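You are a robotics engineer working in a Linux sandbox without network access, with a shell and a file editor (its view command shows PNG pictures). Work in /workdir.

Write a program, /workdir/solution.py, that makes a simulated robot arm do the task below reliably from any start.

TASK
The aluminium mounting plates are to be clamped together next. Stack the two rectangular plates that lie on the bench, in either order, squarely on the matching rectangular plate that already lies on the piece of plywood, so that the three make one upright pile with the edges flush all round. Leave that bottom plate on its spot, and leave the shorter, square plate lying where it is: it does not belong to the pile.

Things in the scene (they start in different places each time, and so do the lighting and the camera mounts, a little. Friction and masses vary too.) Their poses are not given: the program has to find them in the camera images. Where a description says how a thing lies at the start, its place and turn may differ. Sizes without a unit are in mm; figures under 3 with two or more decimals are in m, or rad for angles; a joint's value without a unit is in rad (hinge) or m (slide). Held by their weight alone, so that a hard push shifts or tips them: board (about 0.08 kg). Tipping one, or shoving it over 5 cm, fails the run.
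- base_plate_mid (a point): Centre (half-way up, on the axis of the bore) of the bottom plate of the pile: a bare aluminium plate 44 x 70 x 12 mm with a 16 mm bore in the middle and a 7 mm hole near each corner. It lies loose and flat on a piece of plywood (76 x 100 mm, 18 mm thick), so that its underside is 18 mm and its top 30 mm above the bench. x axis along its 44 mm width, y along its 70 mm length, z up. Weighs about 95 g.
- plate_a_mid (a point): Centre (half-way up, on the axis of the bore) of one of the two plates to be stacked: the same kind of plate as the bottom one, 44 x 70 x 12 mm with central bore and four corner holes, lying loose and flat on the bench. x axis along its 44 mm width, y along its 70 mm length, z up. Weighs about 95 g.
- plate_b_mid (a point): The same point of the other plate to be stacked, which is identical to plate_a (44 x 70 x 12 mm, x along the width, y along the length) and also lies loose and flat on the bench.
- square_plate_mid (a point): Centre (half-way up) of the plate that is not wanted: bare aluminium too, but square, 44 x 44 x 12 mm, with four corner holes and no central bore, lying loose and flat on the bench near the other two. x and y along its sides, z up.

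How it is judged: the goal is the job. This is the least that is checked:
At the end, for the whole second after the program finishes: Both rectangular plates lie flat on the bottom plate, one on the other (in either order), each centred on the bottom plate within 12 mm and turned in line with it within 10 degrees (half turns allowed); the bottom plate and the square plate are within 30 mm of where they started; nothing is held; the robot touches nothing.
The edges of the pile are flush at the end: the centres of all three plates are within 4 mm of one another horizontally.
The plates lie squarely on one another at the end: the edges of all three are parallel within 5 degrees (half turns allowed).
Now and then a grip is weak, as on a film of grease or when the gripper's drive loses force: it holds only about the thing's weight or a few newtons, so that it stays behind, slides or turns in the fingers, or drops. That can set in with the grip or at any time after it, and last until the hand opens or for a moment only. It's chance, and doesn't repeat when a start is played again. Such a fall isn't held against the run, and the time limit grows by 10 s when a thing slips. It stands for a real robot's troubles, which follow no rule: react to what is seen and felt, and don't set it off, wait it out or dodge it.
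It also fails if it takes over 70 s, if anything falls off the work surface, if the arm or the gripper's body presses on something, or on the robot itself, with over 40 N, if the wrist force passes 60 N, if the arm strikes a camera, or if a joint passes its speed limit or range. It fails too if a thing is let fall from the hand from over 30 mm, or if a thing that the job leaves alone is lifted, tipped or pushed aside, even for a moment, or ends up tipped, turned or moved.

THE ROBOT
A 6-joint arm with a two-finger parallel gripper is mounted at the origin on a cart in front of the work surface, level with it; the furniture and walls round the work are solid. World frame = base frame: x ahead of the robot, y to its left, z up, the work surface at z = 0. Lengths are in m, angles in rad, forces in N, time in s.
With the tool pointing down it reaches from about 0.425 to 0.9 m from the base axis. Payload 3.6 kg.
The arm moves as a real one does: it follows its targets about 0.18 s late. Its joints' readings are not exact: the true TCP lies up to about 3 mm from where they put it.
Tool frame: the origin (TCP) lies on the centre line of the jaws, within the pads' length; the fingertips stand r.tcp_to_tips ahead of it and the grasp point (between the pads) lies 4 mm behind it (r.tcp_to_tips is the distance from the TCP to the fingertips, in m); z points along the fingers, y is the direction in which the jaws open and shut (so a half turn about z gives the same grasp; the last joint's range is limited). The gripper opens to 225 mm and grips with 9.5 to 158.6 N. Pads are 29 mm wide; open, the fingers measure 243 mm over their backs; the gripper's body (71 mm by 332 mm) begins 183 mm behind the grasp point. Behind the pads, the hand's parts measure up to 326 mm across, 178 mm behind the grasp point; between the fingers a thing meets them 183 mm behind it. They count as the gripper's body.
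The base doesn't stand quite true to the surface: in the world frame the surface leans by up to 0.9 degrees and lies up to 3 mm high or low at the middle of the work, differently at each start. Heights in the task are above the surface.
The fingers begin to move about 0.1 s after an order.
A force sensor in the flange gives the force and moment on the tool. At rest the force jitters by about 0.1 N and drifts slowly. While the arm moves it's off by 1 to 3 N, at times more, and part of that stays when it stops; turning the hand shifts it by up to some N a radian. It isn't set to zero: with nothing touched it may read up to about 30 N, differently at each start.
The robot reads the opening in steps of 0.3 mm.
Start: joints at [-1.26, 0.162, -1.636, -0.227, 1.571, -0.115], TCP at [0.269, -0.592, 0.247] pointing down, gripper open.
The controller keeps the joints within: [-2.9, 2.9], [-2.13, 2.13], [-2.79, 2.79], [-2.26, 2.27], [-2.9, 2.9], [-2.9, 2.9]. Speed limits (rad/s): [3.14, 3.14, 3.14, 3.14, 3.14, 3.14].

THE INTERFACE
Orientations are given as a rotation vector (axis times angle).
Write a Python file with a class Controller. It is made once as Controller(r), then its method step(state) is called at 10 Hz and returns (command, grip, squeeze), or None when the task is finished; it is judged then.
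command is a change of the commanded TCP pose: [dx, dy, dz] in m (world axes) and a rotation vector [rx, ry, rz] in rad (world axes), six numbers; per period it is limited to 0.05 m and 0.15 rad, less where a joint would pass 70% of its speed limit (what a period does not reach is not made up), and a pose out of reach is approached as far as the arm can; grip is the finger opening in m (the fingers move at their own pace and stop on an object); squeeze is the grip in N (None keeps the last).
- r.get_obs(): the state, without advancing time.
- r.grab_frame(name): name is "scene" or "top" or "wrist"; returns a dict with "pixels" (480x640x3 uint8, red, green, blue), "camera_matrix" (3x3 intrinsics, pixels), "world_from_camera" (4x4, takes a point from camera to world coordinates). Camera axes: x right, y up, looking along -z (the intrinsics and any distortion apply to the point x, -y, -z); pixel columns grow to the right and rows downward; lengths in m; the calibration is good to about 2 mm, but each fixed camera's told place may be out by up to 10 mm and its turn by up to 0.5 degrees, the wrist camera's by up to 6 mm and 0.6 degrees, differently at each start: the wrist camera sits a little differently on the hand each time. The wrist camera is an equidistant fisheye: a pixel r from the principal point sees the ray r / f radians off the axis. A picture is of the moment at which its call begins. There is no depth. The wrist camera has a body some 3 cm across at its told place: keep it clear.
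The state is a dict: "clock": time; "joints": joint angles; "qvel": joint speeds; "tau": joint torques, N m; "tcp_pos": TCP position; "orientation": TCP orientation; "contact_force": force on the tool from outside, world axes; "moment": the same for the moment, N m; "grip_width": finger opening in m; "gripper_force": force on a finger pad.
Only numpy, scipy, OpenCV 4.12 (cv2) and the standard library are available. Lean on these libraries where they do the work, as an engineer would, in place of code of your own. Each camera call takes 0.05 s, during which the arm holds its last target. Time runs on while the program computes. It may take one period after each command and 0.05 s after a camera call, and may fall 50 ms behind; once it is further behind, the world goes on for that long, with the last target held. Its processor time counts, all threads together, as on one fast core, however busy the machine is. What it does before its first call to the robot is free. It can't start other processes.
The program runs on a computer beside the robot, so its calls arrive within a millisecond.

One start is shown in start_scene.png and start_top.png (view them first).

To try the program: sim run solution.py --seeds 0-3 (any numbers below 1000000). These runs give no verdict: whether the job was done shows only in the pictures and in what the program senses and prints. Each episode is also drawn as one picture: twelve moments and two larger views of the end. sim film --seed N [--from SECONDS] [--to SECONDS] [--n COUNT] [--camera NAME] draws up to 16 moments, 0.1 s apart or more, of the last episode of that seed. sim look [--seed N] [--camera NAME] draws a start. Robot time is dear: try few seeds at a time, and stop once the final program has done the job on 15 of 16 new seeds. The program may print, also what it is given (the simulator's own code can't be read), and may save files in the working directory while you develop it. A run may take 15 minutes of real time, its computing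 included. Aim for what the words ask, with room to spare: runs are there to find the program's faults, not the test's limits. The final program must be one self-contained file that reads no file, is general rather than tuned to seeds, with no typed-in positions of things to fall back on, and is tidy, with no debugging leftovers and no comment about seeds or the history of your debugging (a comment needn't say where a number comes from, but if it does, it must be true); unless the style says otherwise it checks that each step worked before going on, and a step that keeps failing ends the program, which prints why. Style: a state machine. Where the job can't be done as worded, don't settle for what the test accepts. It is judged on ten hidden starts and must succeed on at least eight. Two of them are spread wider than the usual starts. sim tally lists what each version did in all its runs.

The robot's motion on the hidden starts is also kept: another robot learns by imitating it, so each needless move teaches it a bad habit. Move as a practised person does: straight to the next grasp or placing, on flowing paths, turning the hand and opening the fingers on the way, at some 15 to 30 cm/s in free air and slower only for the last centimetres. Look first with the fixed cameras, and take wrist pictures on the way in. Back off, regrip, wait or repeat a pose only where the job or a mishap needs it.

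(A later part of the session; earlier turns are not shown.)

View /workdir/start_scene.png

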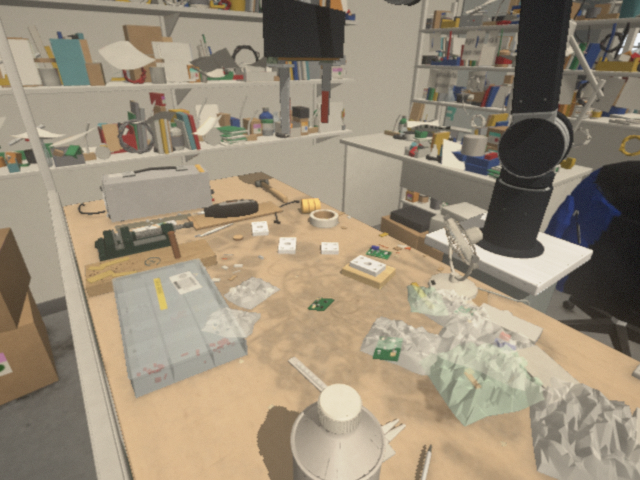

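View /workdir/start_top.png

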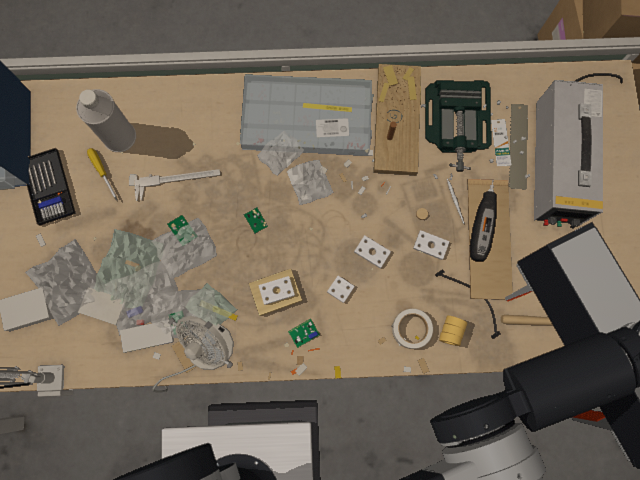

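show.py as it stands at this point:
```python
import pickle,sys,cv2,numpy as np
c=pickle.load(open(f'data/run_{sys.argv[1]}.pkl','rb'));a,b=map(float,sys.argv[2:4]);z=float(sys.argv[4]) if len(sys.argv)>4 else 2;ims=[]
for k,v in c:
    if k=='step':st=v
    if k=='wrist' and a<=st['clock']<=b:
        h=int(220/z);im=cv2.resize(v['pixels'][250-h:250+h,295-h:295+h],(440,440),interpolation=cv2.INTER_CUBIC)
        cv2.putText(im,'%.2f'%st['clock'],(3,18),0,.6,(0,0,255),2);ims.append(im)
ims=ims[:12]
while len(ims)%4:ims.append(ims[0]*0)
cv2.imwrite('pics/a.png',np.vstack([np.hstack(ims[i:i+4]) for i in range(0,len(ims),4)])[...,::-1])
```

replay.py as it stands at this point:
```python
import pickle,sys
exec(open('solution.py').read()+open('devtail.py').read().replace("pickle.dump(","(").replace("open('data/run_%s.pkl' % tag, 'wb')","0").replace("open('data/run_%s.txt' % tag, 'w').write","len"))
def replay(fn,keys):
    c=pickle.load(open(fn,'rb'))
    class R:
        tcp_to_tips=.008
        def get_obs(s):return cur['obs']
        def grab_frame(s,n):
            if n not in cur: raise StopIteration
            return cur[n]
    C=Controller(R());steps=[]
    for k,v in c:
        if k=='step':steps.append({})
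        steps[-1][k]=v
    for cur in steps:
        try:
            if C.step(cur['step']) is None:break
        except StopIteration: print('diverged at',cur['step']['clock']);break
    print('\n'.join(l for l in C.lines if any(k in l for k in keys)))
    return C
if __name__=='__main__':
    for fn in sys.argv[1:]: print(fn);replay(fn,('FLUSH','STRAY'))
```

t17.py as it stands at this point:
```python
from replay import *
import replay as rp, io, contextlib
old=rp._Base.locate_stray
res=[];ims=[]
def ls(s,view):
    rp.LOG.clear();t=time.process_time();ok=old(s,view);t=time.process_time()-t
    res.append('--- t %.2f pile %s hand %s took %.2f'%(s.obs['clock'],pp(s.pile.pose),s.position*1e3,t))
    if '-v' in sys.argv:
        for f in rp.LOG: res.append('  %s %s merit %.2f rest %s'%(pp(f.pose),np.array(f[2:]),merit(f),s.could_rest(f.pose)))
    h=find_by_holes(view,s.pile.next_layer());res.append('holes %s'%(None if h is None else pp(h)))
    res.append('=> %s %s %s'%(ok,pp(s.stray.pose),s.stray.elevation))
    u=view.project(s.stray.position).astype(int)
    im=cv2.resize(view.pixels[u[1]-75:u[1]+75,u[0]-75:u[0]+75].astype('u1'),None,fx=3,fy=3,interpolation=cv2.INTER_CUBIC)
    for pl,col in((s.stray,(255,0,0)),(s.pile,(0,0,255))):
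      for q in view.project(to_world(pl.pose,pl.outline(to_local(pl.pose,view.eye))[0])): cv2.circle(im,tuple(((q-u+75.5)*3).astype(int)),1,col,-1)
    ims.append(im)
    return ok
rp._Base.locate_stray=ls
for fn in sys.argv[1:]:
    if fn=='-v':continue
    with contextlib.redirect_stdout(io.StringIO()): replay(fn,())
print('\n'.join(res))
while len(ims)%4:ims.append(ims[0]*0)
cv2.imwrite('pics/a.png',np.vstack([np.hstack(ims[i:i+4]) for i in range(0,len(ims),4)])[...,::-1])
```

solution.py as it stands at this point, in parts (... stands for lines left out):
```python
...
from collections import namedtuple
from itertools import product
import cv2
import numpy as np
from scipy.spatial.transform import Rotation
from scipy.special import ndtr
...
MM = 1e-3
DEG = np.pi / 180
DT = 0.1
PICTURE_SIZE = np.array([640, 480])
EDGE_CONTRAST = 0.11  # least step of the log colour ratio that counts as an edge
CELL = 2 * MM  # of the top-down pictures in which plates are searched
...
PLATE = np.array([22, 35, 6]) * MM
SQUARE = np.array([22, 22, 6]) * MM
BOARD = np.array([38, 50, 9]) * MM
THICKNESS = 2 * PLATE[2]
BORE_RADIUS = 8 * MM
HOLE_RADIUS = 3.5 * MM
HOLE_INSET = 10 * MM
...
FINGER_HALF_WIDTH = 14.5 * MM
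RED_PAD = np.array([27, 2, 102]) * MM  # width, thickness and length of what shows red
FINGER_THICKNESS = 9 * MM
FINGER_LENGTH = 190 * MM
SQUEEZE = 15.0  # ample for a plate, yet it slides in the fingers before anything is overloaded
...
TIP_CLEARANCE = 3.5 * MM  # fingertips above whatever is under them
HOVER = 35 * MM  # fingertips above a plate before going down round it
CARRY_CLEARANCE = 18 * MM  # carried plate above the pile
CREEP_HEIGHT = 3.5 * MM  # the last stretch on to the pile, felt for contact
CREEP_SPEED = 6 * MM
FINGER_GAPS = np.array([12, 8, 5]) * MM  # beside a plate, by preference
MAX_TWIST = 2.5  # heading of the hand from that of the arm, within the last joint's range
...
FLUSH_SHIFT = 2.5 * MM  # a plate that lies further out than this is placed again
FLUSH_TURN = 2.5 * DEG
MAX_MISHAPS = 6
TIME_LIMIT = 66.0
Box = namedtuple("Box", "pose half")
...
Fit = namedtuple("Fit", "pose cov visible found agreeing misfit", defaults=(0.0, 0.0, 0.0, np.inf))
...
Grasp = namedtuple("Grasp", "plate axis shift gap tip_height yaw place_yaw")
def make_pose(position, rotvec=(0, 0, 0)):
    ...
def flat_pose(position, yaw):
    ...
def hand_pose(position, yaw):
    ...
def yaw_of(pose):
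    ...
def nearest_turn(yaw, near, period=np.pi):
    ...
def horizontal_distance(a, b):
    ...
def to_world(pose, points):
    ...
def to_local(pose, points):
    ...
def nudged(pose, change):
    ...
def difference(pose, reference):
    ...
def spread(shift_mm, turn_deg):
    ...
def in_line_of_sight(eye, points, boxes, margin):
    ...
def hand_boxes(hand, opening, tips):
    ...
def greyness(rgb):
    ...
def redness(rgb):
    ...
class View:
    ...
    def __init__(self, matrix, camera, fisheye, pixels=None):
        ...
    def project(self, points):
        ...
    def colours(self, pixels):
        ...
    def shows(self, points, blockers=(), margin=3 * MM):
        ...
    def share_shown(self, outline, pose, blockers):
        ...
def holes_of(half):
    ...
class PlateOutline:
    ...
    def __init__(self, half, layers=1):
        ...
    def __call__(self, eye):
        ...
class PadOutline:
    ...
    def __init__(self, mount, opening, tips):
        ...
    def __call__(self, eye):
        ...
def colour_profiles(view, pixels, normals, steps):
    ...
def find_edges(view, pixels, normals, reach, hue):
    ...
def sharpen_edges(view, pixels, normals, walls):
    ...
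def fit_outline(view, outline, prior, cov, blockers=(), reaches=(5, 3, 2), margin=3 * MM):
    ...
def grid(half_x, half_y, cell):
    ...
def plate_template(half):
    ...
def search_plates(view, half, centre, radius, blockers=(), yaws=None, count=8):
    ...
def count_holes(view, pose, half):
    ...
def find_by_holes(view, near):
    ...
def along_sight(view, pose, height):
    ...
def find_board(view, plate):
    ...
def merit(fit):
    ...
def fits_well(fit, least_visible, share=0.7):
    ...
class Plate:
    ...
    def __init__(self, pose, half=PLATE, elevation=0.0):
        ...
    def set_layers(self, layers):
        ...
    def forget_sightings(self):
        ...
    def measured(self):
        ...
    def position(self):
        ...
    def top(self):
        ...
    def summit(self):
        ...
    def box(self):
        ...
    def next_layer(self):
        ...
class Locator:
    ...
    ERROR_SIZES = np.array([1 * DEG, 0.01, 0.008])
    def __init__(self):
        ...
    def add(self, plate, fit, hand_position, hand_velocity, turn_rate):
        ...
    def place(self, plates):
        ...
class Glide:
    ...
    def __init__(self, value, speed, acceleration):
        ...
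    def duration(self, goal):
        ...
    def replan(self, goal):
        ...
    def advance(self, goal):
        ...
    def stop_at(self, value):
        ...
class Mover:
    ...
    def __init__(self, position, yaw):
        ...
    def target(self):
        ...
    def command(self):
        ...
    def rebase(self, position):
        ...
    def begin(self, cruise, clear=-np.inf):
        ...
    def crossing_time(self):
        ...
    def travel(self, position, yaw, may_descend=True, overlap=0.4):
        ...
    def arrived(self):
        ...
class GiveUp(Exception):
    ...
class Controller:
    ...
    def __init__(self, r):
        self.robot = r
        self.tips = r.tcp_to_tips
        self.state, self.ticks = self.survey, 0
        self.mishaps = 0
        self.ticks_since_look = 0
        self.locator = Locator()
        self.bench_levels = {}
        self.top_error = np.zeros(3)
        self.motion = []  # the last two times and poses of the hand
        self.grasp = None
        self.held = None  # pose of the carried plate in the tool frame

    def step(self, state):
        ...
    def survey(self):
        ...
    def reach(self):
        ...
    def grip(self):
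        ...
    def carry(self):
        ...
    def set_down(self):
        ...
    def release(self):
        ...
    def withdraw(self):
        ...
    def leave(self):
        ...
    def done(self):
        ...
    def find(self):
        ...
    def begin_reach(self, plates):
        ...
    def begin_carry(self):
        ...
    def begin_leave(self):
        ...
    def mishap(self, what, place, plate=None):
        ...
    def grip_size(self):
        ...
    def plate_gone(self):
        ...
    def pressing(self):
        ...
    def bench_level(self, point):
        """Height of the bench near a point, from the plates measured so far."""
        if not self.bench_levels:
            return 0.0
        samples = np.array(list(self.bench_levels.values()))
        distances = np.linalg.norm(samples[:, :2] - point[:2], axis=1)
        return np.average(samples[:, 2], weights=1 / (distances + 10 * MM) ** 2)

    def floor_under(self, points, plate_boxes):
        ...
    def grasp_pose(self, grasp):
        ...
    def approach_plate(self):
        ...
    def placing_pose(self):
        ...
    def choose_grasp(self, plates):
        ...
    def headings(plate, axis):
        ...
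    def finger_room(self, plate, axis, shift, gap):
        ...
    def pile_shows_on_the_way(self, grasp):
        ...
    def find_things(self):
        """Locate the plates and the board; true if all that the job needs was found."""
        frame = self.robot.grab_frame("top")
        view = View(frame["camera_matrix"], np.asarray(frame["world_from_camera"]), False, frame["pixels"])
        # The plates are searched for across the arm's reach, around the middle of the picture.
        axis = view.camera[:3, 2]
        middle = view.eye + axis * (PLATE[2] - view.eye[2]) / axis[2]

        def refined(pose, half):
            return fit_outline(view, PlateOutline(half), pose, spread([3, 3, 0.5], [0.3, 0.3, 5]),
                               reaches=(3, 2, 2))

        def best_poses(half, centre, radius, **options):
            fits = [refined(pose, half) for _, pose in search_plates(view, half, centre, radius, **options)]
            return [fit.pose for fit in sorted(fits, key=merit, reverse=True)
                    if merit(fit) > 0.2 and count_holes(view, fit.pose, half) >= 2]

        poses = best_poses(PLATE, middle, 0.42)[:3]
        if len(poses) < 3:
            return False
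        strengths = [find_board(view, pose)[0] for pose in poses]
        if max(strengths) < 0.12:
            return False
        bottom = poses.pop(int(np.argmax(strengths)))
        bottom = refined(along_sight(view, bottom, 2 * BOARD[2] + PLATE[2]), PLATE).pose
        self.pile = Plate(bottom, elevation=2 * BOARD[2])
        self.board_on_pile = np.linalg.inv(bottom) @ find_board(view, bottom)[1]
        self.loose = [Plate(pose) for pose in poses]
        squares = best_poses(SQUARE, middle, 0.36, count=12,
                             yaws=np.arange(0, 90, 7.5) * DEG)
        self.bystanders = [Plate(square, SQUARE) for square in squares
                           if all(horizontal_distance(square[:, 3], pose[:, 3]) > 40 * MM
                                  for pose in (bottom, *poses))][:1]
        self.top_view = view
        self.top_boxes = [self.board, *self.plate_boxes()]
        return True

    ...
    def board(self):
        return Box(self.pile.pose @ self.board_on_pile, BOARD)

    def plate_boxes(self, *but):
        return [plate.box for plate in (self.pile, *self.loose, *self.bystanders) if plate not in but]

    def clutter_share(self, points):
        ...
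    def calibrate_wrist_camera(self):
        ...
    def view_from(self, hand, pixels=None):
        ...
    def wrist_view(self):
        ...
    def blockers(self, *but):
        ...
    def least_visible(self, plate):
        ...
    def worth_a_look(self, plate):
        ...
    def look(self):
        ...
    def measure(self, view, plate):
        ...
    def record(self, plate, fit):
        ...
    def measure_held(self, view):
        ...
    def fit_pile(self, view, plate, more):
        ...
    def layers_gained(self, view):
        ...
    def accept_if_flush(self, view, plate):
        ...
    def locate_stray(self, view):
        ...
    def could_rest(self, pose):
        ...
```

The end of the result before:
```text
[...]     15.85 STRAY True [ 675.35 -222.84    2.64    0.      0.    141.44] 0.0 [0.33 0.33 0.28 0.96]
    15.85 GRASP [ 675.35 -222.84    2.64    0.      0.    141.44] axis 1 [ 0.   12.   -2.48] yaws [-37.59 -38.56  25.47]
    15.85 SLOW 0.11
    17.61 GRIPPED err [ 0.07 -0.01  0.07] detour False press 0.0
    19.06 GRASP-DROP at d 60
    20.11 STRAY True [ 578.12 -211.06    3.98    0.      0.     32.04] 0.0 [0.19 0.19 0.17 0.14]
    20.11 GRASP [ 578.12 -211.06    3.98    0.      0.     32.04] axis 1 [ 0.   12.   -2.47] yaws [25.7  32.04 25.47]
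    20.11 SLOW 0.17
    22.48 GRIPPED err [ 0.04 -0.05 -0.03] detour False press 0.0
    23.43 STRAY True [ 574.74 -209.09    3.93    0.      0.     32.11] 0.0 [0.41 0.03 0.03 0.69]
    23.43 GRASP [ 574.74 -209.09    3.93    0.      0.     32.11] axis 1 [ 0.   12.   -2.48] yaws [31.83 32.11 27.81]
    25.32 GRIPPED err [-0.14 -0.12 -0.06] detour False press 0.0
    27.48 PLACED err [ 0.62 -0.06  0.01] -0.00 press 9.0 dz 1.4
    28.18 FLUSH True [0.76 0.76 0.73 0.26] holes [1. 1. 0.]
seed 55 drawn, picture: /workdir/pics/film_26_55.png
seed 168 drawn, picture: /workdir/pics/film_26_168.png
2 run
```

```bash
cd /workdir && cp data/run_246022.pkl old2/drop55.pkl; cp data/run_248132.pkl old2/drop168.pkl; python3 t17.py old2/drop55.pkl old2/drop168.pkl; cp pics/a.png pics/b.png;  python3 show.py 246022 16 31 1.7
```

View /workdir/pics/b.png

View /workdir/pics/a.png

```text
--- t 6.28 pile [514.26 -76.24  22.89   0.     0.   171.61] hand [512.19 -75.44  69.64] took 0.19
holes [ 527.64  -68.6    34.89   -0.     -0.   -163.39]
=> True [517.46 -92.86  34.92  -0.04  -0.01 171.58] None
--- t 16.86 pile [515.66 -76.71  25.08   0.     0.   171.41] hand [524.53 -84.45  89.35] took 0.18
holes [511.34 -71.45  49.08   0.     0.   165.41]
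=> True [511.36 -71.13  49.08   0.     0.   165.41] None
--- t 19.26 pile [515.66 -76.71  25.08   0.     0.   171.41] hand [508.42 -70.02  88.19] took 0.19
holes [511.11 -70.36  49.08   0.     0.   165.41]
=> True [ 598.15 -104.07   10.15   21.47    6.32  159.44] None
--- t 22.76 pile [508.82 -74.99  22.15   0.     0.   165.91] hand [ 596.02 -104.58   89.98] took 0.12
holes [514.07 -72.78  46.15   0.     0.   164.91]
=> True [ 665.02 -179.93   13.94  -15.75   -1.47   19.44] None
--- t 25.65 pile [507.45 -74.62  20.16   0.     0.   164.91] hand [ 663.51 -176.99   49.79] took 0.12
holes [515.04 -77.19  44.16   0.     0.   164.91]
=> True [ 594.59 -103.22    8.08    2.72   -8.96  160.62] None
--- t 6.18 pile [ 519.19 -107.15   25.19    0.      0.     24.15] hand [ 505.72 -125.45   80.43] took 0.14
holes [ 523.   -107.02   37.19    0.      0.     25.15]
=> True [ 440.72 -159.03    5.65    0.      0.     55.43] 0.0
--- t 15.85 pile [ 521.   -105.77   23.25    0.      0.     25.47] hand [ 676.58 -222.11   56.34] took 0.06
holes [520.29 -90.28  47.25   0.     0.     4.47]
=> True [ 675.35 -222.84    2.64    0.      0.    141.44] 0.0
--- t 20.11 pile [ 521.   -105.77   23.25    0.      0.     25.47] hand [ 528.54 -111.46   87.39] took 0.14
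holes [518.18 -97.1   47.25   0.     0.    27.47]
=> True [ 578.12 -211.06    3.98    0.      0.     32.04] 0.0
--- t 23.43 pile [ 519.32 -106.75   22.48    0.      0.     27.81] hand [ 575.55 -209.62   82.13] took 0.06
holes [ 518.29 -100.51   46.48    0.      0.     27.81]
=> True [ 574.74 -209.09    3.93    0.      0.     32.11] 0.0
```

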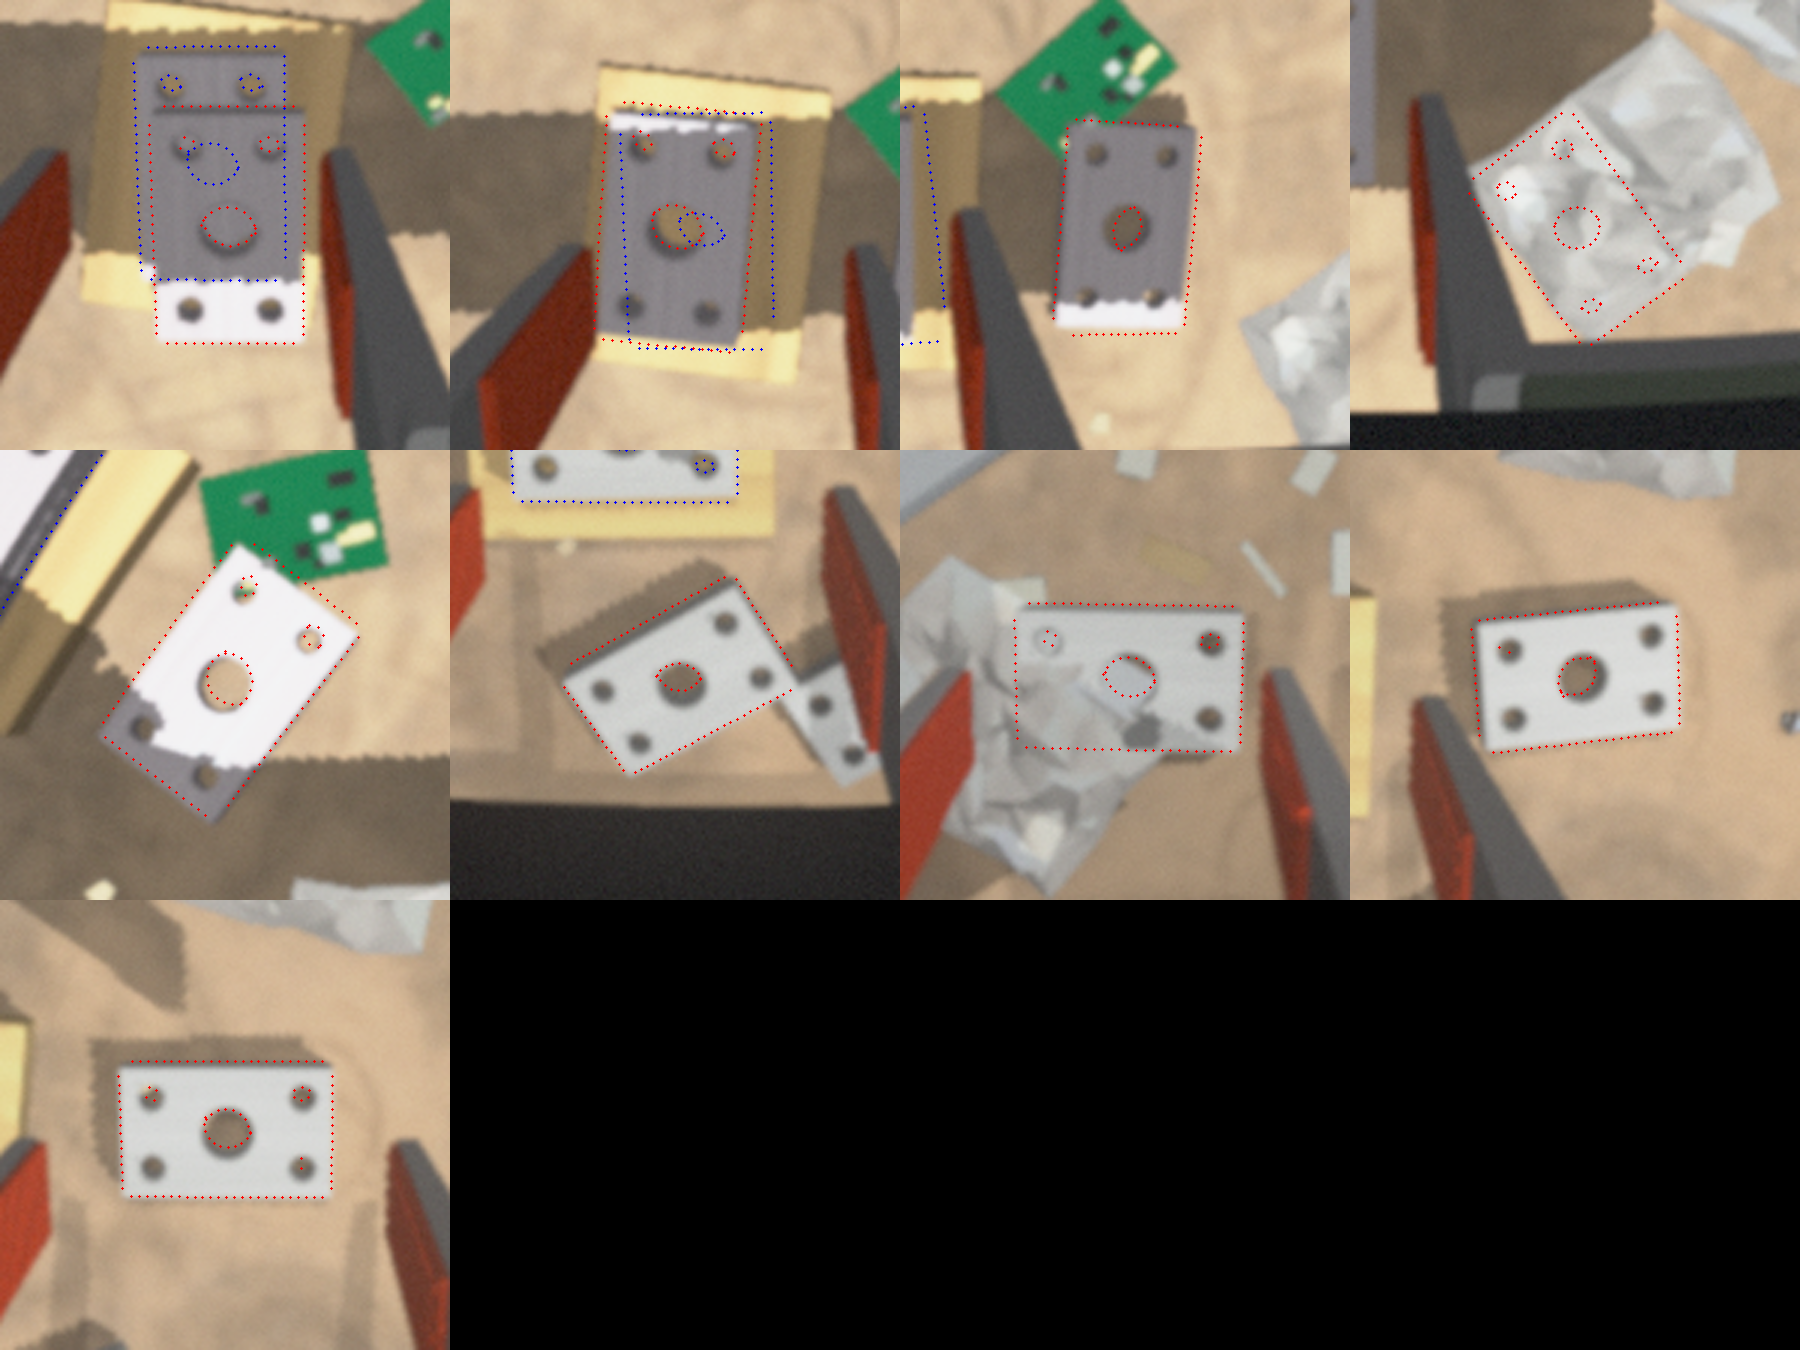

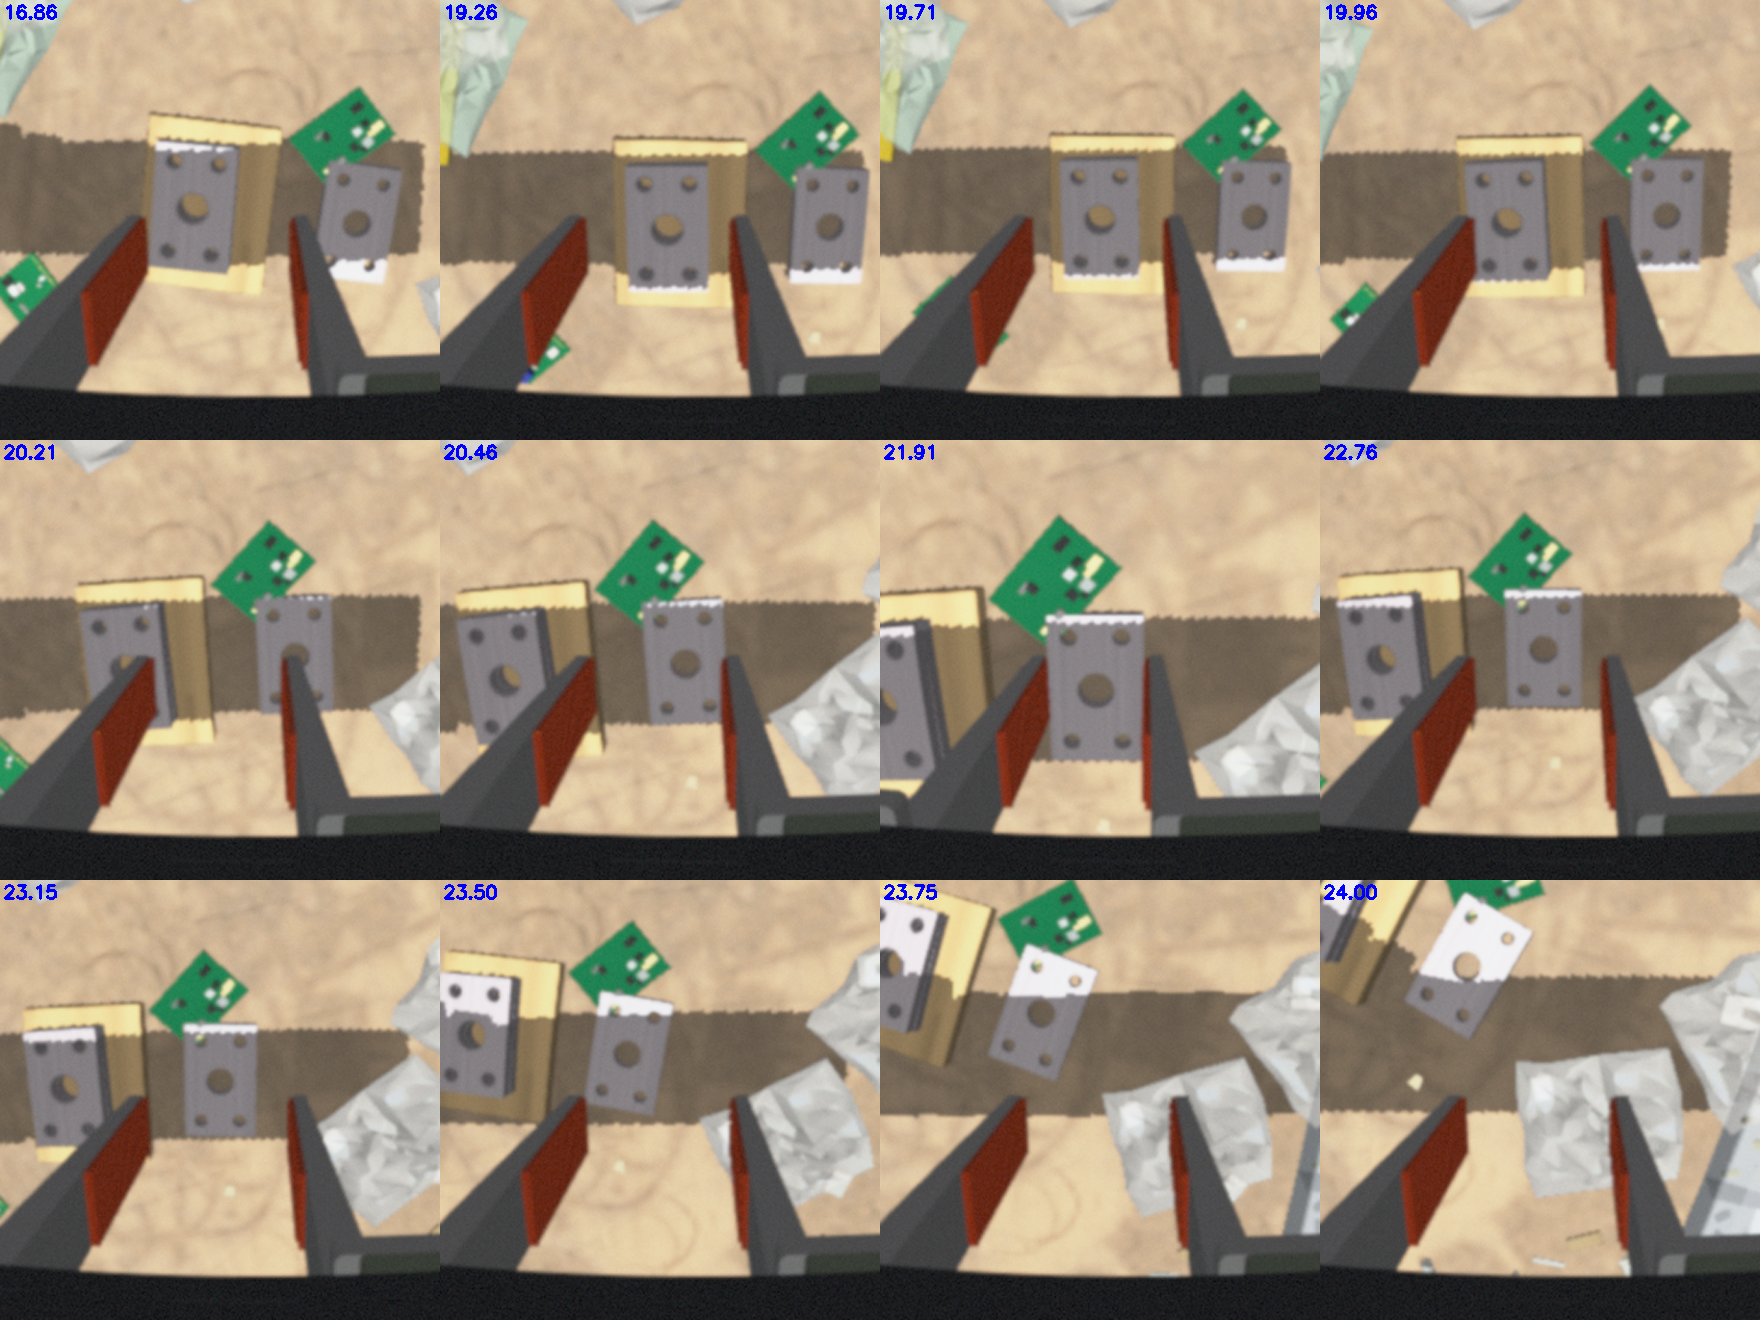

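```bash
cd /workdir && cat > t18.py <<'E'
from replay import *
import replay as rp, io, contextlib
old=rp._Base.locate_stray;osp=rp.search_plates
res=[];S=[]
def ls(s,view):
    import copy
    S.append((copy.deepcopy({k:v for k,v in s.__dict__.items() if k not in('robot','rec','state','lines')}),view))
    return old(s,view)
rp._Base.locate_stray=ls
if __name__=='__main__':
  for fn in sys.argv[1:]:
    with contextlib.redirect_stdout(io.StringIO()): replay(fn,())
  import pickle
  def plain(d,view):
    P=lambda p:dict(pose=p.pose,half=p.half,layers=p.layers,el=p.elevation)
    return dict(pile=P(d['pile']),loose=[P(p) for p in d['loose']],stray=d['loose'].index(d['stray']),by=[P(p) for p in d['bystanders']],levels=list(d['bench_levels'].values()),
      view=(view.matrix,view.camera,view.pixels.astype('u1')),**{k:d[k] for k in('lookout','waited','hand','obs','board_on_pile','position','motion','tips')})
  pickle.dump([plain(*x) for x in S],open('old2/strays_%d.pkl'%len(glob.glob('old2/strays*')),'wb'))
E
sed -i '1i import glob' t18.py; python3 t18.py old2/drop{30,31,32,55,168}.pkl
cat > t19.py <<'E'
import pickle,glob,sys,time
exec(open('solution.py').read())
np.set_printoptions(precision=2,suppress=True,linewidth=200)
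def pp(T): return np.r_[T[:3, 3] * 1e3, Rotation.from_matrix(T[:3, :3]).as_rotvec() / DEG]
D=sum((pickle.load(open(f,'rb')) for f in sorted(glob.glob('old2/strays*'))),[])
V=[int(a) for a in sys.argv[1:]];ims=[]
_f=fit_outline;_s=search_plates
def fit_outline(v,o,p,c,*a,**k):
    f=_f(v,o,p,c,*a,**k)
    if i in V:print('    ',pp(p),'->',pp(f.pose),np.array(f[2:]),'merit %.2f'%merit(f),C.could_rest(f.pose))
    return f
def search_plates(*a,**k):
    r=_s(*a,**k)
    if i in V:print('  search',[(round(s,2),pp(p)[[0,1,5]]) for s,p in r])
    return r
for i,d in enumerate(D):
    C=Controller(type('R',(),dict(tcp_to_tips=.008)))
    def P(q):
        p=Plate(q['pose'].copy(),q['half'],q['el']);p.set_layers(q['layers']);return p
    for k in('lookout','waited','hand','obs','board_on_pile','position','motion'):setattr(C,k,d[k])
    C.pile=P(d['pile']);C.loose=[P(q) for q in d['loose']];C.stray=C.loose[d['stray']];C.bystanders=[P(q) for q in d['by']];C.bench_levels=dict(enumerate(d['levels']))
    view=View(d['view'][0],d['view'][1],True,d['view'][2])
    t=time.process_time();ok=C.locate_stray(view);t=time.process_time()-t
    print(i,ok,pp(C.stray.pose),C.stray.elevation,'pile',pp(C.pile.pose)[[0,1,2,5]],'bench %.1f'%(1e3*C.bench_level(C.stray.position)),'%.2f s'%t)
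    u=view.project(C.stray.position).astype(int)
    im=cv2.resize(view.pixels[u[1]-75:u[1]+75,u[0]-75:u[0]+75].astype('u1'),None,fx=2.4,fy=2.4,interpolation=cv2.INTER_CUBIC)
    for pl,col in((C.stray,(255,0,0)),(C.pile,(0,0,255))):
      for q in view.project(to_world(pl.pose,pl.outline(to_local(pl.pose,view.eye))[0])): cv2.circle(im,tuple(((q-u+75.5)*2.4).astype(int)),1,col,-1)
    cv2.putText(im,'%d %s'%(i,ok),(3,20),0,.7,(0,0,255),2);ims.append(im)
while len(ims)%5:ims.append(ims[0]*0)
cv2.imwrite('pics/a.png',np.vstack([np.hstack(ims[i:i+5]) for i in range(0,len(ims),5)])[...,::-1])
E
python3 t19.py 7 8 9 10
```

```text
0 True [ 497.7  -153.67    4.18    0.      0.    163.98] 0.0 pile [443.94 -92.12  21.85 161.25] bench -1.8 0.26 s
1 True [449.3  -92.39  42.66   0.     0.   161.1 ] None pile [443.93 -91.08  18.66 161.1 ] bench -5.2 0.16 s
2 True [ 410.17 -194.51    4.59    0.      0.      3.1 ] 0.0 pile [ 411.44 -100.94   22.57    0.53] bench -1.4 0.15 s
3 True [ 423.94 -102.51   46.38   -0.02   -0.05   -0.58] None pile [ 411.37 -100.77   22.55    0.8 ] bench -1.4 0.15 s
4 True [440.63 -56.25  39.12  -0.02   0.     0.84] None pile [436.54 -52.07  26.94  -0.08] bench 2.9 0.16 s
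5 True [420.78 -79.23  48.17   0.     0.02   3.91] None pile [438.04 -51.43  24.22  -0.67] bench 0.4 0.16 s
6 True [517.63 -92.62  34.83  -0.04  -0.01 171.58] None pile [514.26 -76.24  22.89 171.61] bench -1.1 0.18 s
  search [(0.56, array([515.52, -76.88, 172.5 ])), (0.54, array([ 595.72, -103.83,  112.5 ])), (0.52, array([ 500.23, -101.09,   82.5 ]))]
     [515.66 -76.71  25.08   0.     0.   171.41] -> [509.42 -74.01  24.83   0.13   0.2  166.08] [0.86 0.86 0.71 3.19] merit 0.55 False
     [515.66 -76.71  25.08   0.     0.   171.41] -> [509.   -76.76  24.79   0.53  -0.06 165.45] [0.83 0.64 0.4  1.8 ] merit -0.03 False
     [515.52 -76.88   7.01   0.     0.   172.5 ] -> [515.52 -76.88   7.01   0.     0.   172.5 ] [ 0.  0.  0. inf] merit 0.00 False
     [516.29 -75.68  13.01   0.     0.   172.5 ] -> [516.29 -75.68  13.01   0.     0.   172.5 ] [ 0.  0.  0. inf] merit 0.00 False
     [520.96 -68.49  49.08   0.     0.   172.5 ] -> [512.87 -69.62  49.18   0.     0.01 165.04] [0.31 0.18 0.17 0.36] merit 0.03 True
     [517.07 -74.49  19.01   1.96  29.97 169.98] -> [517.07 -74.49  19.01   1.96  29.97 169.98] [0.07 0.   0.    inf] merit -0.07 False
     [517.07 -74.49  19.01  -1.96 -29.97 169.98] -> [517.07 -74.49  19.01  -1.96 -29.97 169.98] [ 0.  0.  0. inf] merit 0.00 False
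     [517.07 -74.49  19.01 -41.78   2.74 167.57] -> [517.07 -74.49  19.01 -41.78   2.74 167.57] [ 0.  0.  0. inf] merit 0.00 False
     [517.07 -74.49  19.01  41.78  -2.74 167.57] -> [507.46 -71.84  20.68  38.47  -3.23 160.51] [0.36 0.19 0.18 0.49] merit 0.01 False
     [518.62 -72.1   31.01   1.96  29.97 169.98] -> [509.12 -73.17  32.18  -2.65  36.45 166.94] [0.19 0.19 0.17 0.28] merit 0.15 False
     [518.62 -72.1   31.01  -1.96 -29.97 169.98] -> [508.54 -75.37  34.53   4.11 -15.58 162.93] [0.21 0.21 0.2  0.32] merit 0.19 False
     [518.62 -72.1   31.01 -41.78   2.74 167.57] -> [508.41 -74.28  34.24 -27.82  13.72 165.05] [0.23 0.23 0.21 0.26] merit 0.19 False
     [518.62 -72.1   31.01  41.78  -2.74 167.57] -> [509.07 -72.97  31.87  35.54  -5.69 160.73] [0.37 0.22 0.19 0.73] merit 0.02 False
     [ 595.72 -103.83    7.01    0.      0.    112.5 ] -> [ 597.53 -103.73    7.05   -0.04    0.03  112.72] [0.56 0.38 0.3  1.52] merit 0.03 True
     [ 595.16 -102.18   13.01    0.      0.    112.5 ] -> [ 596.96 -102.44   12.28   -1.16    0.75  112.81] [0.57 0.39 0.3  1.44] merit 0.04 True
     [591.82 -92.3   49.08   0.     0.   112.5 ] -> [593.3  -92.78  48.93   0.11  -0.   135.47] [0.58 0.38 0.22 2.17] merit -0.15 False
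     [ 594.61 -100.54   19.01   13.1    19.61  111.19] -> [ 596.14 -100.32   20.18    2.95    4.1   143.66] [0.53 0.37 0.25 1.61] merit -0.04 False
     [ 594.61 -100.54   19.01  -13.1   -19.61  111.19] -> [ 596.78 -101.12   16.42   -1.74   -4.14  113.15] [0.61 0.42 0.29 2.29] merit -0.04 True
     [ 594.61 -100.54   19.01  -27.41   18.31  109.92] -> [ 596.65 -101.4    18.07  -25.72   19.08  114.17] [0.58 0.39 0.26 2.74] merit -0.06 True
     [ 594.61 -100.54   19.01   27.41  -18.31  109.92] -> [ 583.25 -109.16   20.12   34.54   -0.18  110.86] [0.36 0.24 0.14 2.29] merit -0.08 True
     [593.49 -97.25  31.01  13.1   19.61 111.19] -> [594.9  -97.47  29.95   6.9    1.5  135.01] [0.57 0.37 0.27 2.  ] merit -0.04 False
     [593.49 -97.25  31.01 -13.1  -19.61 111.19] -> [595.73 -98.04  27.49   0.49  -5.69 114.48] [0.62 0.41 0.26 2.95] merit -0.10 False
     [593.49 -97.25  31.01 -27.41  18.31 109.92] -> [595.58 -98.5   28.62 -27.28  20.69 112.91] [0.6  0.39 0.26 2.11] merit -0.09 False
     [593.49 -97.25  31.01  27.41 -18.31 109.92] -> [ 582.04 -105.87   30.54   35.11    4.6   105.84] [0.39 0.24 0.11 2.38] merit -0.17 True
     [ 500.23 -101.09    7.01    0.      0.     82.5 ] -> [501.71 -95.68   6.93  -0.    -0.01  75.08] [0.16 0.03 0.03 0.09] merit -0.11 False
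     [501.26 -99.49  13.01   0.     0.    82.5 ] -> [502.68 -94.99  11.32  -1.69  -3.15  74.45] [0.22 0.03 0.03 0.12] merit -0.16 False
     [507.45 -89.89  49.08   0.     0.    82.5 ] -> [509.5  -82.9   48.98  -0.01  -0.01  73.74] [0.26 0.02 0.02 0.16] merit -0.23 True
     [502.29 -97.89  19.01  16.41  14.39  81.6 ] -> [501.42 -90.35  16.47   6.13  16.92  77.67] [0.2  0.08 0.07 0.63] merit -0.06 False
     [502.29 -97.89  19.01 -16.41 -14.39  81.6 ] -> [507.88 -98.41  17.72 -26.8  -17.77  73.03] [0.43 0.11 0.11 0.41] merit -0.21 False
     [502.29 -97.89  19.01 -20.13  22.95  80.73] -> [500.16 -92.22  18.21 -17.05  22.15  75.55] [0.2  0.06 0.05 0.56] merit -0.09 False
     [502.29 -97.89  19.01  20.13 -22.95  80.73] -> [502.29 -97.89  19.01  20.13 -22.95  80.73] [ 0.  0.  0. inf] merit 0.00 False
     [504.35 -94.7   31.01  16.41  14.39  81.6 ] -> [504.75 -87.68  28.98  13.08  12.71  71.62] [0.23 0.03 0.03 0.15] merit -0.17 False
     [504.35 -94.7   31.01 -16.41 -14.39  81.6 ] -> [505.25 -91.25  29.76 -16.5  -17.68  75.85] [0.24 0.03 0.03 0.33] merit -0.18 False
     [504.35 -94.7   31.01 -20.13  22.95  80.73] -> [504.31 -89.39  29.45 -20.02  19.88  70.96] [0.26 0.03 0.03 0.16] merit -0.19 False
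     [504.35 -94.7   31.01  20.13 -22.95  80.73] -> [504.35 -94.7   31.01  20.13 -22.95  80.73] [ 0.  0.  0. inf] merit 0.00 False
     [511.34 -71.45  49.08   0.     0.   165.41] -> [512.78 -69.78  49.05  -0.    -0.   164.98] [0.29 0.18 0.16 0.36] merit 0.03 True
7 True [511.34 -71.45  49.08   0.     0.   165.41] None pile [515.66 -76.71  25.08 171.41] bench 1.1 0.20 s
  search [(0.55, array([500.9 , -86.96, 165.  ])), (0.53, array([ 596.59, -102.75,  120.  ])), (0.49, array([428.35, -91.34, 120.  ]))]
     [515.66 -76.71  25.08   0.     0.   171.41] -> [509.21 -74.38  24.84   0.02   0.22 165.82] [1.   1.   0.96 0.44] merit 0.92 False
     [515.66 -76.71  25.08   0.     0.   171.41] -> [510.17 -74.3   24.59  -0.11   0.   166.27] [1.   0.78 0.69 0.89] merit 0.37 False
     [500.9  -86.96   7.07   0.     0.   165.  ] -> [502.61 -83.84   7.02  -0.    -0.01 165.45] [0.25 0.25 0.25 0.17] merit 0.25 False
     [501.79 -85.42  13.07   0.     0.   165.  ] -> [503.59 -82.93  11.83  -2.27  -4.46 164.89] [0.27 0.27 0.27 0.22] merit 0.27 False
     [507.12 -76.17  49.08   0.     0.   165.  ] -> [511.58 -72.66  49.    -0.    -0.01 165.35] [0.31 0.31 0.3  0.23] merit 0.28 True
     [502.68 -83.88  19.07   3.78  28.68 162.68] -> [505.17 -79.43  16.99   4.29  29.42 165.7 ] [0.2  0.2  0.2  0.17] merit 0.20 False
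     [502.68 -83.88  19.07  -3.78 -28.68 162.68] -> [504.07 -84.41  18.93  -0.98 -27.73 160.97] [0.3  0.3  0.3  0.27] merit 0.30 False
     [502.68 -83.88  19.07 -40.01   5.27 160.45] -> [503.58 -82.45  18.4  -41.04   3.46 160.98] [0.28 0.28 0.28 0.22] merit 0.28 False
     [502.68 -83.88  19.07  40.01  -5.27 160.45] -> [505.67 -78.13  16.45  32.96  -6.81 162.24] [0.27 0.27 0.27 0.37] merit 0.27 False
     [504.45 -80.79  31.07   3.78  28.68 162.68] -> [506.61 -81.35  30.76   5.63  28.31 165.72] [0.3  0.18 0.18 0.21] merit 0.06 False
     [504.45 -80.79  31.07  -3.78 -28.68 162.68] -> [506.66 -80.96  30.62  -1.41 -29.27 160.54] [0.29 0.29 0.29 0.28] merit 0.29 False
     [504.45 -80.79  31.07 -40.01   5.27 160.45] -> [506.15 -78.91  30.06 -41.97   2.51 160.52] [0.28 0.28 0.28 0.23] merit 0.28 False
     [504.45 -80.79  31.07  40.01  -5.27 160.45] -> [508.49 -73.91  28.49  31.94  -5.1  162.38] [0.28 0.28 0.28 0.22] merit 0.28 False
     [ 596.59 -102.75    7.07    0.      0.    120.  ] -> [ 597.37 -103.24    7.11   -0.03    0.04  117.61] [0.73 0.47 0.32 2.45] merit -0.10 True
     [ 595.88 -100.95   13.07    0.      0.    120.  ] -> [ 596.79 -101.53   13.41   -1.28    1.53  115.48] [0.76 0.49 0.31 2.47] merit -0.14 True
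     [591.63 -90.11  49.08   0.     0.   120.  ] -> [592.23 -90.97  48.82   0.09  -0.02 148.42] [0.79 0.49 0.2  3.16] merit -0.38 False
     [595.17 -99.14  19.07  12.07  20.91 118.57] -> [ 596.91 -102.87    8.05   10.74   12.67  159.89] [0.85 0.85 0.74 0.93] merit 0.63 False
     [595.17 -99.14  19.07 -12.07 -20.91 118.57] -> [596.39 -99.98  18.13  -1.91  -2.74 115.86] [0.76 0.47 0.3  1.98] merit -0.16 False
     [595.17 -99.14  19.07 -29.22  16.87 117.2 ] -> [ 596.38 -100.58   18.49  -27.3    25.01  129.53] [0.7  0.42 0.25 3.06] merit -0.19 True
     [595.17 -99.14  19.07  29.22 -16.87 117.2 ] -> [ 595.06 -101.49   18.51   49.67   17.35  112.6 ] [0.56 0.4  0.14 2.55] merit -0.29 False
     [593.75 -95.53  31.07  12.07  20.91 118.57] -> [ 597.55 -102.54   10.15   21.47    6.32  159.44] [0.86 0.86 0.69 1.08] merit 0.53 True
     [593.75 -95.53  31.07 -12.07 -20.91 118.57] -> [595.02 -96.56  28.65  -0.62  -6.16 144.72] [0.74 0.47 0.27 2.17] merit -0.19 False
     [593.75 -95.53  31.07 -29.22  16.87 117.2 ] -> [595.26 -97.65  28.23 -27.85  30.48 137.81] [0.77 0.49 0.34 2.59] merit -0.09 True
     [593.75 -95.53  31.07  29.22 -16.87 117.2 ] -> [594.4  -97.03  27.87  31.38 -14.73 141.66] [0.73 0.49 0.24 3.46] merit -0.25 False
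     [428.35 -91.34   7.07   0.     0.   120.  ] -> [433.61 -90.91   7.02   0.01   0.   119.06] [0.07 0.02 0.02 0.07] merit -0.03 True
     [430.44 -89.73  13.07   0.     0.   120.  ] -> [439.02 -88.52  10.85  -1.56   2.47 110.05] [0.1  0.03 0.01 2.35] merit -0.08 False
     [443.03 -80.04  49.08   0.     0.   120.  ] -> [443.19 -79.88  49.08   0.     0.   120.26] [0.06 0.02 0.02 0.01] merit -0.02 False
     [432.54 -88.11  19.07  12.07  20.91 118.57] -> [434.46 -89.42  19.02  12.21  20.6  115.78] [0.05 0.02 0.02 0.28] merit -0.02 True
     [432.54 -88.11  19.07 -12.07 -20.91 118.57] -> [433.33 -87.65  18.76 -10.16 -19.79 120.42] [0.01 0.01 0.01 0.04] merit 0.01 True
     [432.54 -88.11  19.07 -29.22  16.87 117.2 ] -> [436.22 -89.27  18.5  -45.95  21.59  81.66] [0.19 0.19 0.17 0.73] merit 0.16 False
     [432.54 -88.11  19.07  29.22 -16.87 117.2 ] -> [445.09 -92.36  17.31  28.81 -11.91 157.9 ] [0.2  0.2  0.2  0.52] merit 0.20 True
     [436.73 -84.88  31.07  12.07  20.91 118.57] -> [434.26 -84.07  31.41  11.97  21.06 120.9 ] [0.02 0.02 0.02 0.35] merit 0.02 False
     [436.73 -84.88  31.07 -12.07 -20.91 118.57] -> [436.37 -85.1   31.22 -13.25 -21.18 117.12] [0.01 0.01 0.01 0.44] merit 0.01 False
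     [436.73 -84.88  31.07 -29.22  16.87 117.2 ] -> [439.38 -85.49  30.61 -44.87  18.93  81.51] [0.17 0.17 0.16 0.7 ] merit 0.14 True
     [436.73 -84.88  31.07  29.22 -16.87 117.2 ] -> [445.33 -90.68  30.71  29.2  -11.05 141.92] [0.13 0.06 0.05 1.05] merit -0.02 False
8 True [ 597.55 -102.54   10.15   21.47    6.32  159.44] None pile [515.66 -76.71  25.08 171.41] bench 0.5 0.20 s
  search [(0.55, array([ 665.23, -178.28,   15.  ])), (0.55, array([ 593.57, -104.86,  112.5 ])), (0.5, array([506.85, -74.54, 165.  ]))]
     [ 665.23 -178.28    4.78    0.      0.     15.  ] -> [ 664.28 -180.53    4.81   -0.01    0.01   18.72] [0.26 0.26 0.24 0.82] merit 0.22 True
     [ 664.9  -175.86   10.78    0.      0.     15.  ] -> [ 665.26 -178.36   13.97  -15.75   -1.47   19.44] [0.33 0.33 0.33 0.52] merit 0.33 True
     [ 593.57 -104.86    4.78    0.      0.    112.5 ] -> [ 593.84 -104.12    4.89    0.02    0.1   110.75] [0.75 0.5  0.3  2.57] merit -0.16 True
     [ 594.41 -103.65   10.78    0.      0.    112.5 ] -> [ 594.37 -103.27    9.49    1.04    3.16  111.38] [0.77 0.48 0.31 2.78] merit -0.15 True
     [599.42 -96.52  46.15   0.     0.   112.5 ] -> [599.37 -96.02  45.86   0.02  -0.12 130.94] [0.79 0.38 0.21 2.23] merit -0.38 False
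     [ 595.26 -102.45   16.78   13.1    19.61  111.19] -> [ 594.61 -102.77   12.53    3.38    4.13  111.66] [0.82 0.51 0.3  2.97] merit -0.22 True
     [ 595.26 -102.45   16.78  -13.1   -19.61  111.19] -> [ 595.71 -101.73   16.47   -0.33   -2.44  112.44] [0.8  0.5  0.32 2.85] merit -0.16 False
     [ 595.26 -102.45   16.78  -27.41   18.31  109.92] -> [ 594.69 -103.49   11.32   -6.1     9.98  111.75] [0.76 0.46 0.29 2.53] merit -0.18 True
     [ 595.26 -102.45   16.78   27.41  -18.31  109.92] -> [ 595.54 -101.51   17.49    4.64   -2.02  112.26] [0.77 0.45 0.31 2.19] merit -0.15 False
     [ 596.96 -100.03   28.78   13.1    19.61  111.19] -> [ 595.9  -100.91   22.19    5.33   17.91  109.02] [0.78 0.45 0.28 2.49] merit -0.21 False
     [ 596.96 -100.03   28.78  -13.1   -19.61  111.19] -> [596.95 -99.74  25.78  -0.36  -6.43 112.74] [0.79 0.46 0.33 2.21] merit -0.12 False
     [ 596.96 -100.03   28.78  -27.41   18.31  109.92] -> [ 595.79 -101.94   19.1    -7.62   12.28  112.04] [0.78 0.45 0.25 2.18] merit -0.28 False
     [ 596.96 -100.03   28.78   27.41  -18.31  109.92] -> [596.77 -99.99  24.82   3.56  -6.07 111.53] [0.78 0.5  0.34 2.7 ] merit -0.10 False
     [506.85 -74.54   4.78   0.     0.   165.  ] -> [506.85 -74.54   4.78   0.     0.   165.  ] [ 0.  0.  0. inf] merit 0.00 False
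     [509.13 -73.83  10.78   0.     0.   165.  ] -> [509.13 -73.83  10.78   0.     0.   165.  ] [ 0.  0.  0. inf] merit 0.00 False
     [522.56 -69.65  46.15   0.     0.   165.  ] -> [522.56 -69.65  46.15   0.     0.   165.  ] [ 0.  0.  0. inf] merit 0.00 True
     [511.41 -73.12  16.78   3.78  28.68 162.68] -> [511.41 -73.12  16.78   3.78  28.68 162.68] [ 0.  0.  0. inf] merit 0.00 False
     [511.41 -73.12  16.78  -3.78 -28.68 162.68] -> [511.41 -73.12  16.78  -3.78 -28.68 162.68] [ 0.  0.  0. inf] merit 0.00 False
     [511.41 -73.12  16.78 -40.01   5.27 160.45] -> [511.41 -73.12  16.78 -40.01   5.27 160.45] [ 0.  0.  0. inf] merit 0.00 False
     [511.41 -73.12  16.78  40.01  -5.27 160.45] -> [511.41 -73.12  16.78  40.01  -5.27 160.45] [ 0.  0.  0. inf] merit 0.00 False
     [515.96 -71.7   28.78   3.78  28.68 162.68] -> [515.96 -71.7   28.78   3.78  28.68 162.68] [ 0.  0.  0. inf] merit 0.00 False
     [515.96 -71.7   28.78  -3.78 -28.68 162.68] -> [515.96 -71.7   28.78  -3.78 -28.68 162.68] [ 0.  0.  0. inf] merit 0.00 False
     [515.96 -71.7   28.78 -40.01   5.27 160.45] -> [515.96 -71.7   28.78 -40.01   5.27 160.45] [ 0.  0.  0. inf] merit 0.00 False
     [515.96 -71.7   28.78  40.01  -5.27 160.45] -> [515.96 -71.7   28.78  40.01  -5.27 160.45] [ 0.  0.  0. inf] merit 0.00 False
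9 True [ 665.26 -178.36   13.97  -15.75   -1.47   19.44] None pile [508.82 -74.99  22.15 165.91] bench -1.4 0.12 s
  search [(0.59, array([ 670.33, -162.69,  112.5 ])), (0.57, array([ 682.26, -196.71,  112.5 ])), (0.55, array([ 595.17, -107.46,  120.  ]))]
     [ 670.33 -162.69    4.54    0.      0.    112.5 ] -> [ 672.   -164.42    4.55   -0.      0.01  109.71] [0.34 0.34 0.31 0.89] merit 0.27 True
     [ 670.09 -161.34   10.54    0.      0.    112.5 ] -> [ 672.47 -163.     10.67   -1.19    2.25  109.46] [0.32 0.32 0.28 0.91] merit 0.24 True
     [ 682.26 -196.71    4.54    0.      0.    112.5 ] -> [ 682.82 -196.25    4.53    0.      0.01  111.64] [0.34 0.34 0.25 1.22] merit 0.16 True
     [ 681.8  -194.73   10.54    0.      0.    112.5 ] -> [ 682.61 -193.81   10.14    3.1     6.65  108.98] [0.33 0.33 0.26 1.32] merit 0.20 True
     [ 595.17 -107.46    4.54    0.      0.    120.  ] -> [ 594.03 -105.41    4.56    0.05   -0.    111.73] [0.79 0.47 0.3  2.33] merit -0.19 True
     [ 596.32 -107.13   10.54    0.      0.    120.  ] -> [ 594.07 -105.42    5.62    2.66    1.35  111.41] [0.8  0.48 0.32 2.14] merit -0.16 True
     [ 602.76 -105.3    44.16    0.      0.    120.  ] -> [ 601.14 -104.18   43.96   -0.05    0.    131.31] [0.82 0.37 0.19 2.5 ] merit -0.44 False
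     [ 597.47 -106.81   16.54   12.07   20.91  118.57] -> [ 595.06 -105.06   14.13   12.79   13.31  115.85] [0.74 0.4  0.23 2.9 ] merit -0.28 True
     [ 597.47 -106.81   16.54  -12.07  -20.91  118.57] -> [ 595.93 -104.63   14.89   -0.41   -4.76  127.57] [0.7  0.36 0.26 2.55] merit -0.18 False
     [ 597.47 -106.81   16.54  -29.22   16.87  117.2 ] -> [ 595.94 -105.21   14.56   -4.84    3.46  117.15] [0.74 0.39 0.23 2.96] merit -0.27 False
     [ 597.47 -106.81   16.54   29.22  -16.87  117.2 ] -> [ 594.94 -104.62   11.74    7.87   -3.93  120.64] [0.73 0.38 0.23 2.41] merit -0.27 True
     [ 599.77 -106.15   28.54   12.07   20.91  118.57] -> [ 596.98 -104.63   23.33   14.31   15.36  116.15] [0.76 0.38 0.21 3.18] merit -0.34 False
     [ 599.77 -106.15   28.54  -12.07  -20.91  118.57] -> [ 594.5  -105.01    8.08    2.72   -8.96  160.62] [0.89 0.89 0.83 0.49] merit 0.77 True
     [ 599.77 -106.15   28.54  -29.22   16.87  117.2 ] -> [ 597.23 -104.48   22.33   -3.55    1.11  121.69] [0.74 0.37 0.19 2.88] merit -0.36 False
     [ 599.77 -106.15   28.54   29.22  -16.87  117.2 ] -> [ 598.21 -104.49   27.3    10.32   -6.23  138.33] [0.73 0.38 0.23 2.22] merit -0.28 False
10 True [ 594.5  -105.01    8.08    2.72   -8.96  160.62] None pile [507.45 -74.62  20.16 164.91] bench -2.4 0.12 s
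11 True [ 441.12 -159.77    6.83    0.      0.     55.43] 0.0 pile [ 519.19 -107.15   25.19   24.15] bench 0.8 0.14 s
12 True [ 675.49 -222.9     3.68    0.      0.    141.44] 0.0 pile [ 521.   -105.77   23.25   25.47] bench -2.3 0.06 s
13 True [ 579.37 -210.7     5.18    0.      0.     32.04] 0.0 pile [ 521.   -105.77   23.25   25.47] bench -0.8 0.14 s
14 True [ 574.84 -209.16    5.05    0.      0.     32.11] 0.0 pile [ 519.32 -106.75   22.48   27.81] bench -1.1 0.06 s
```

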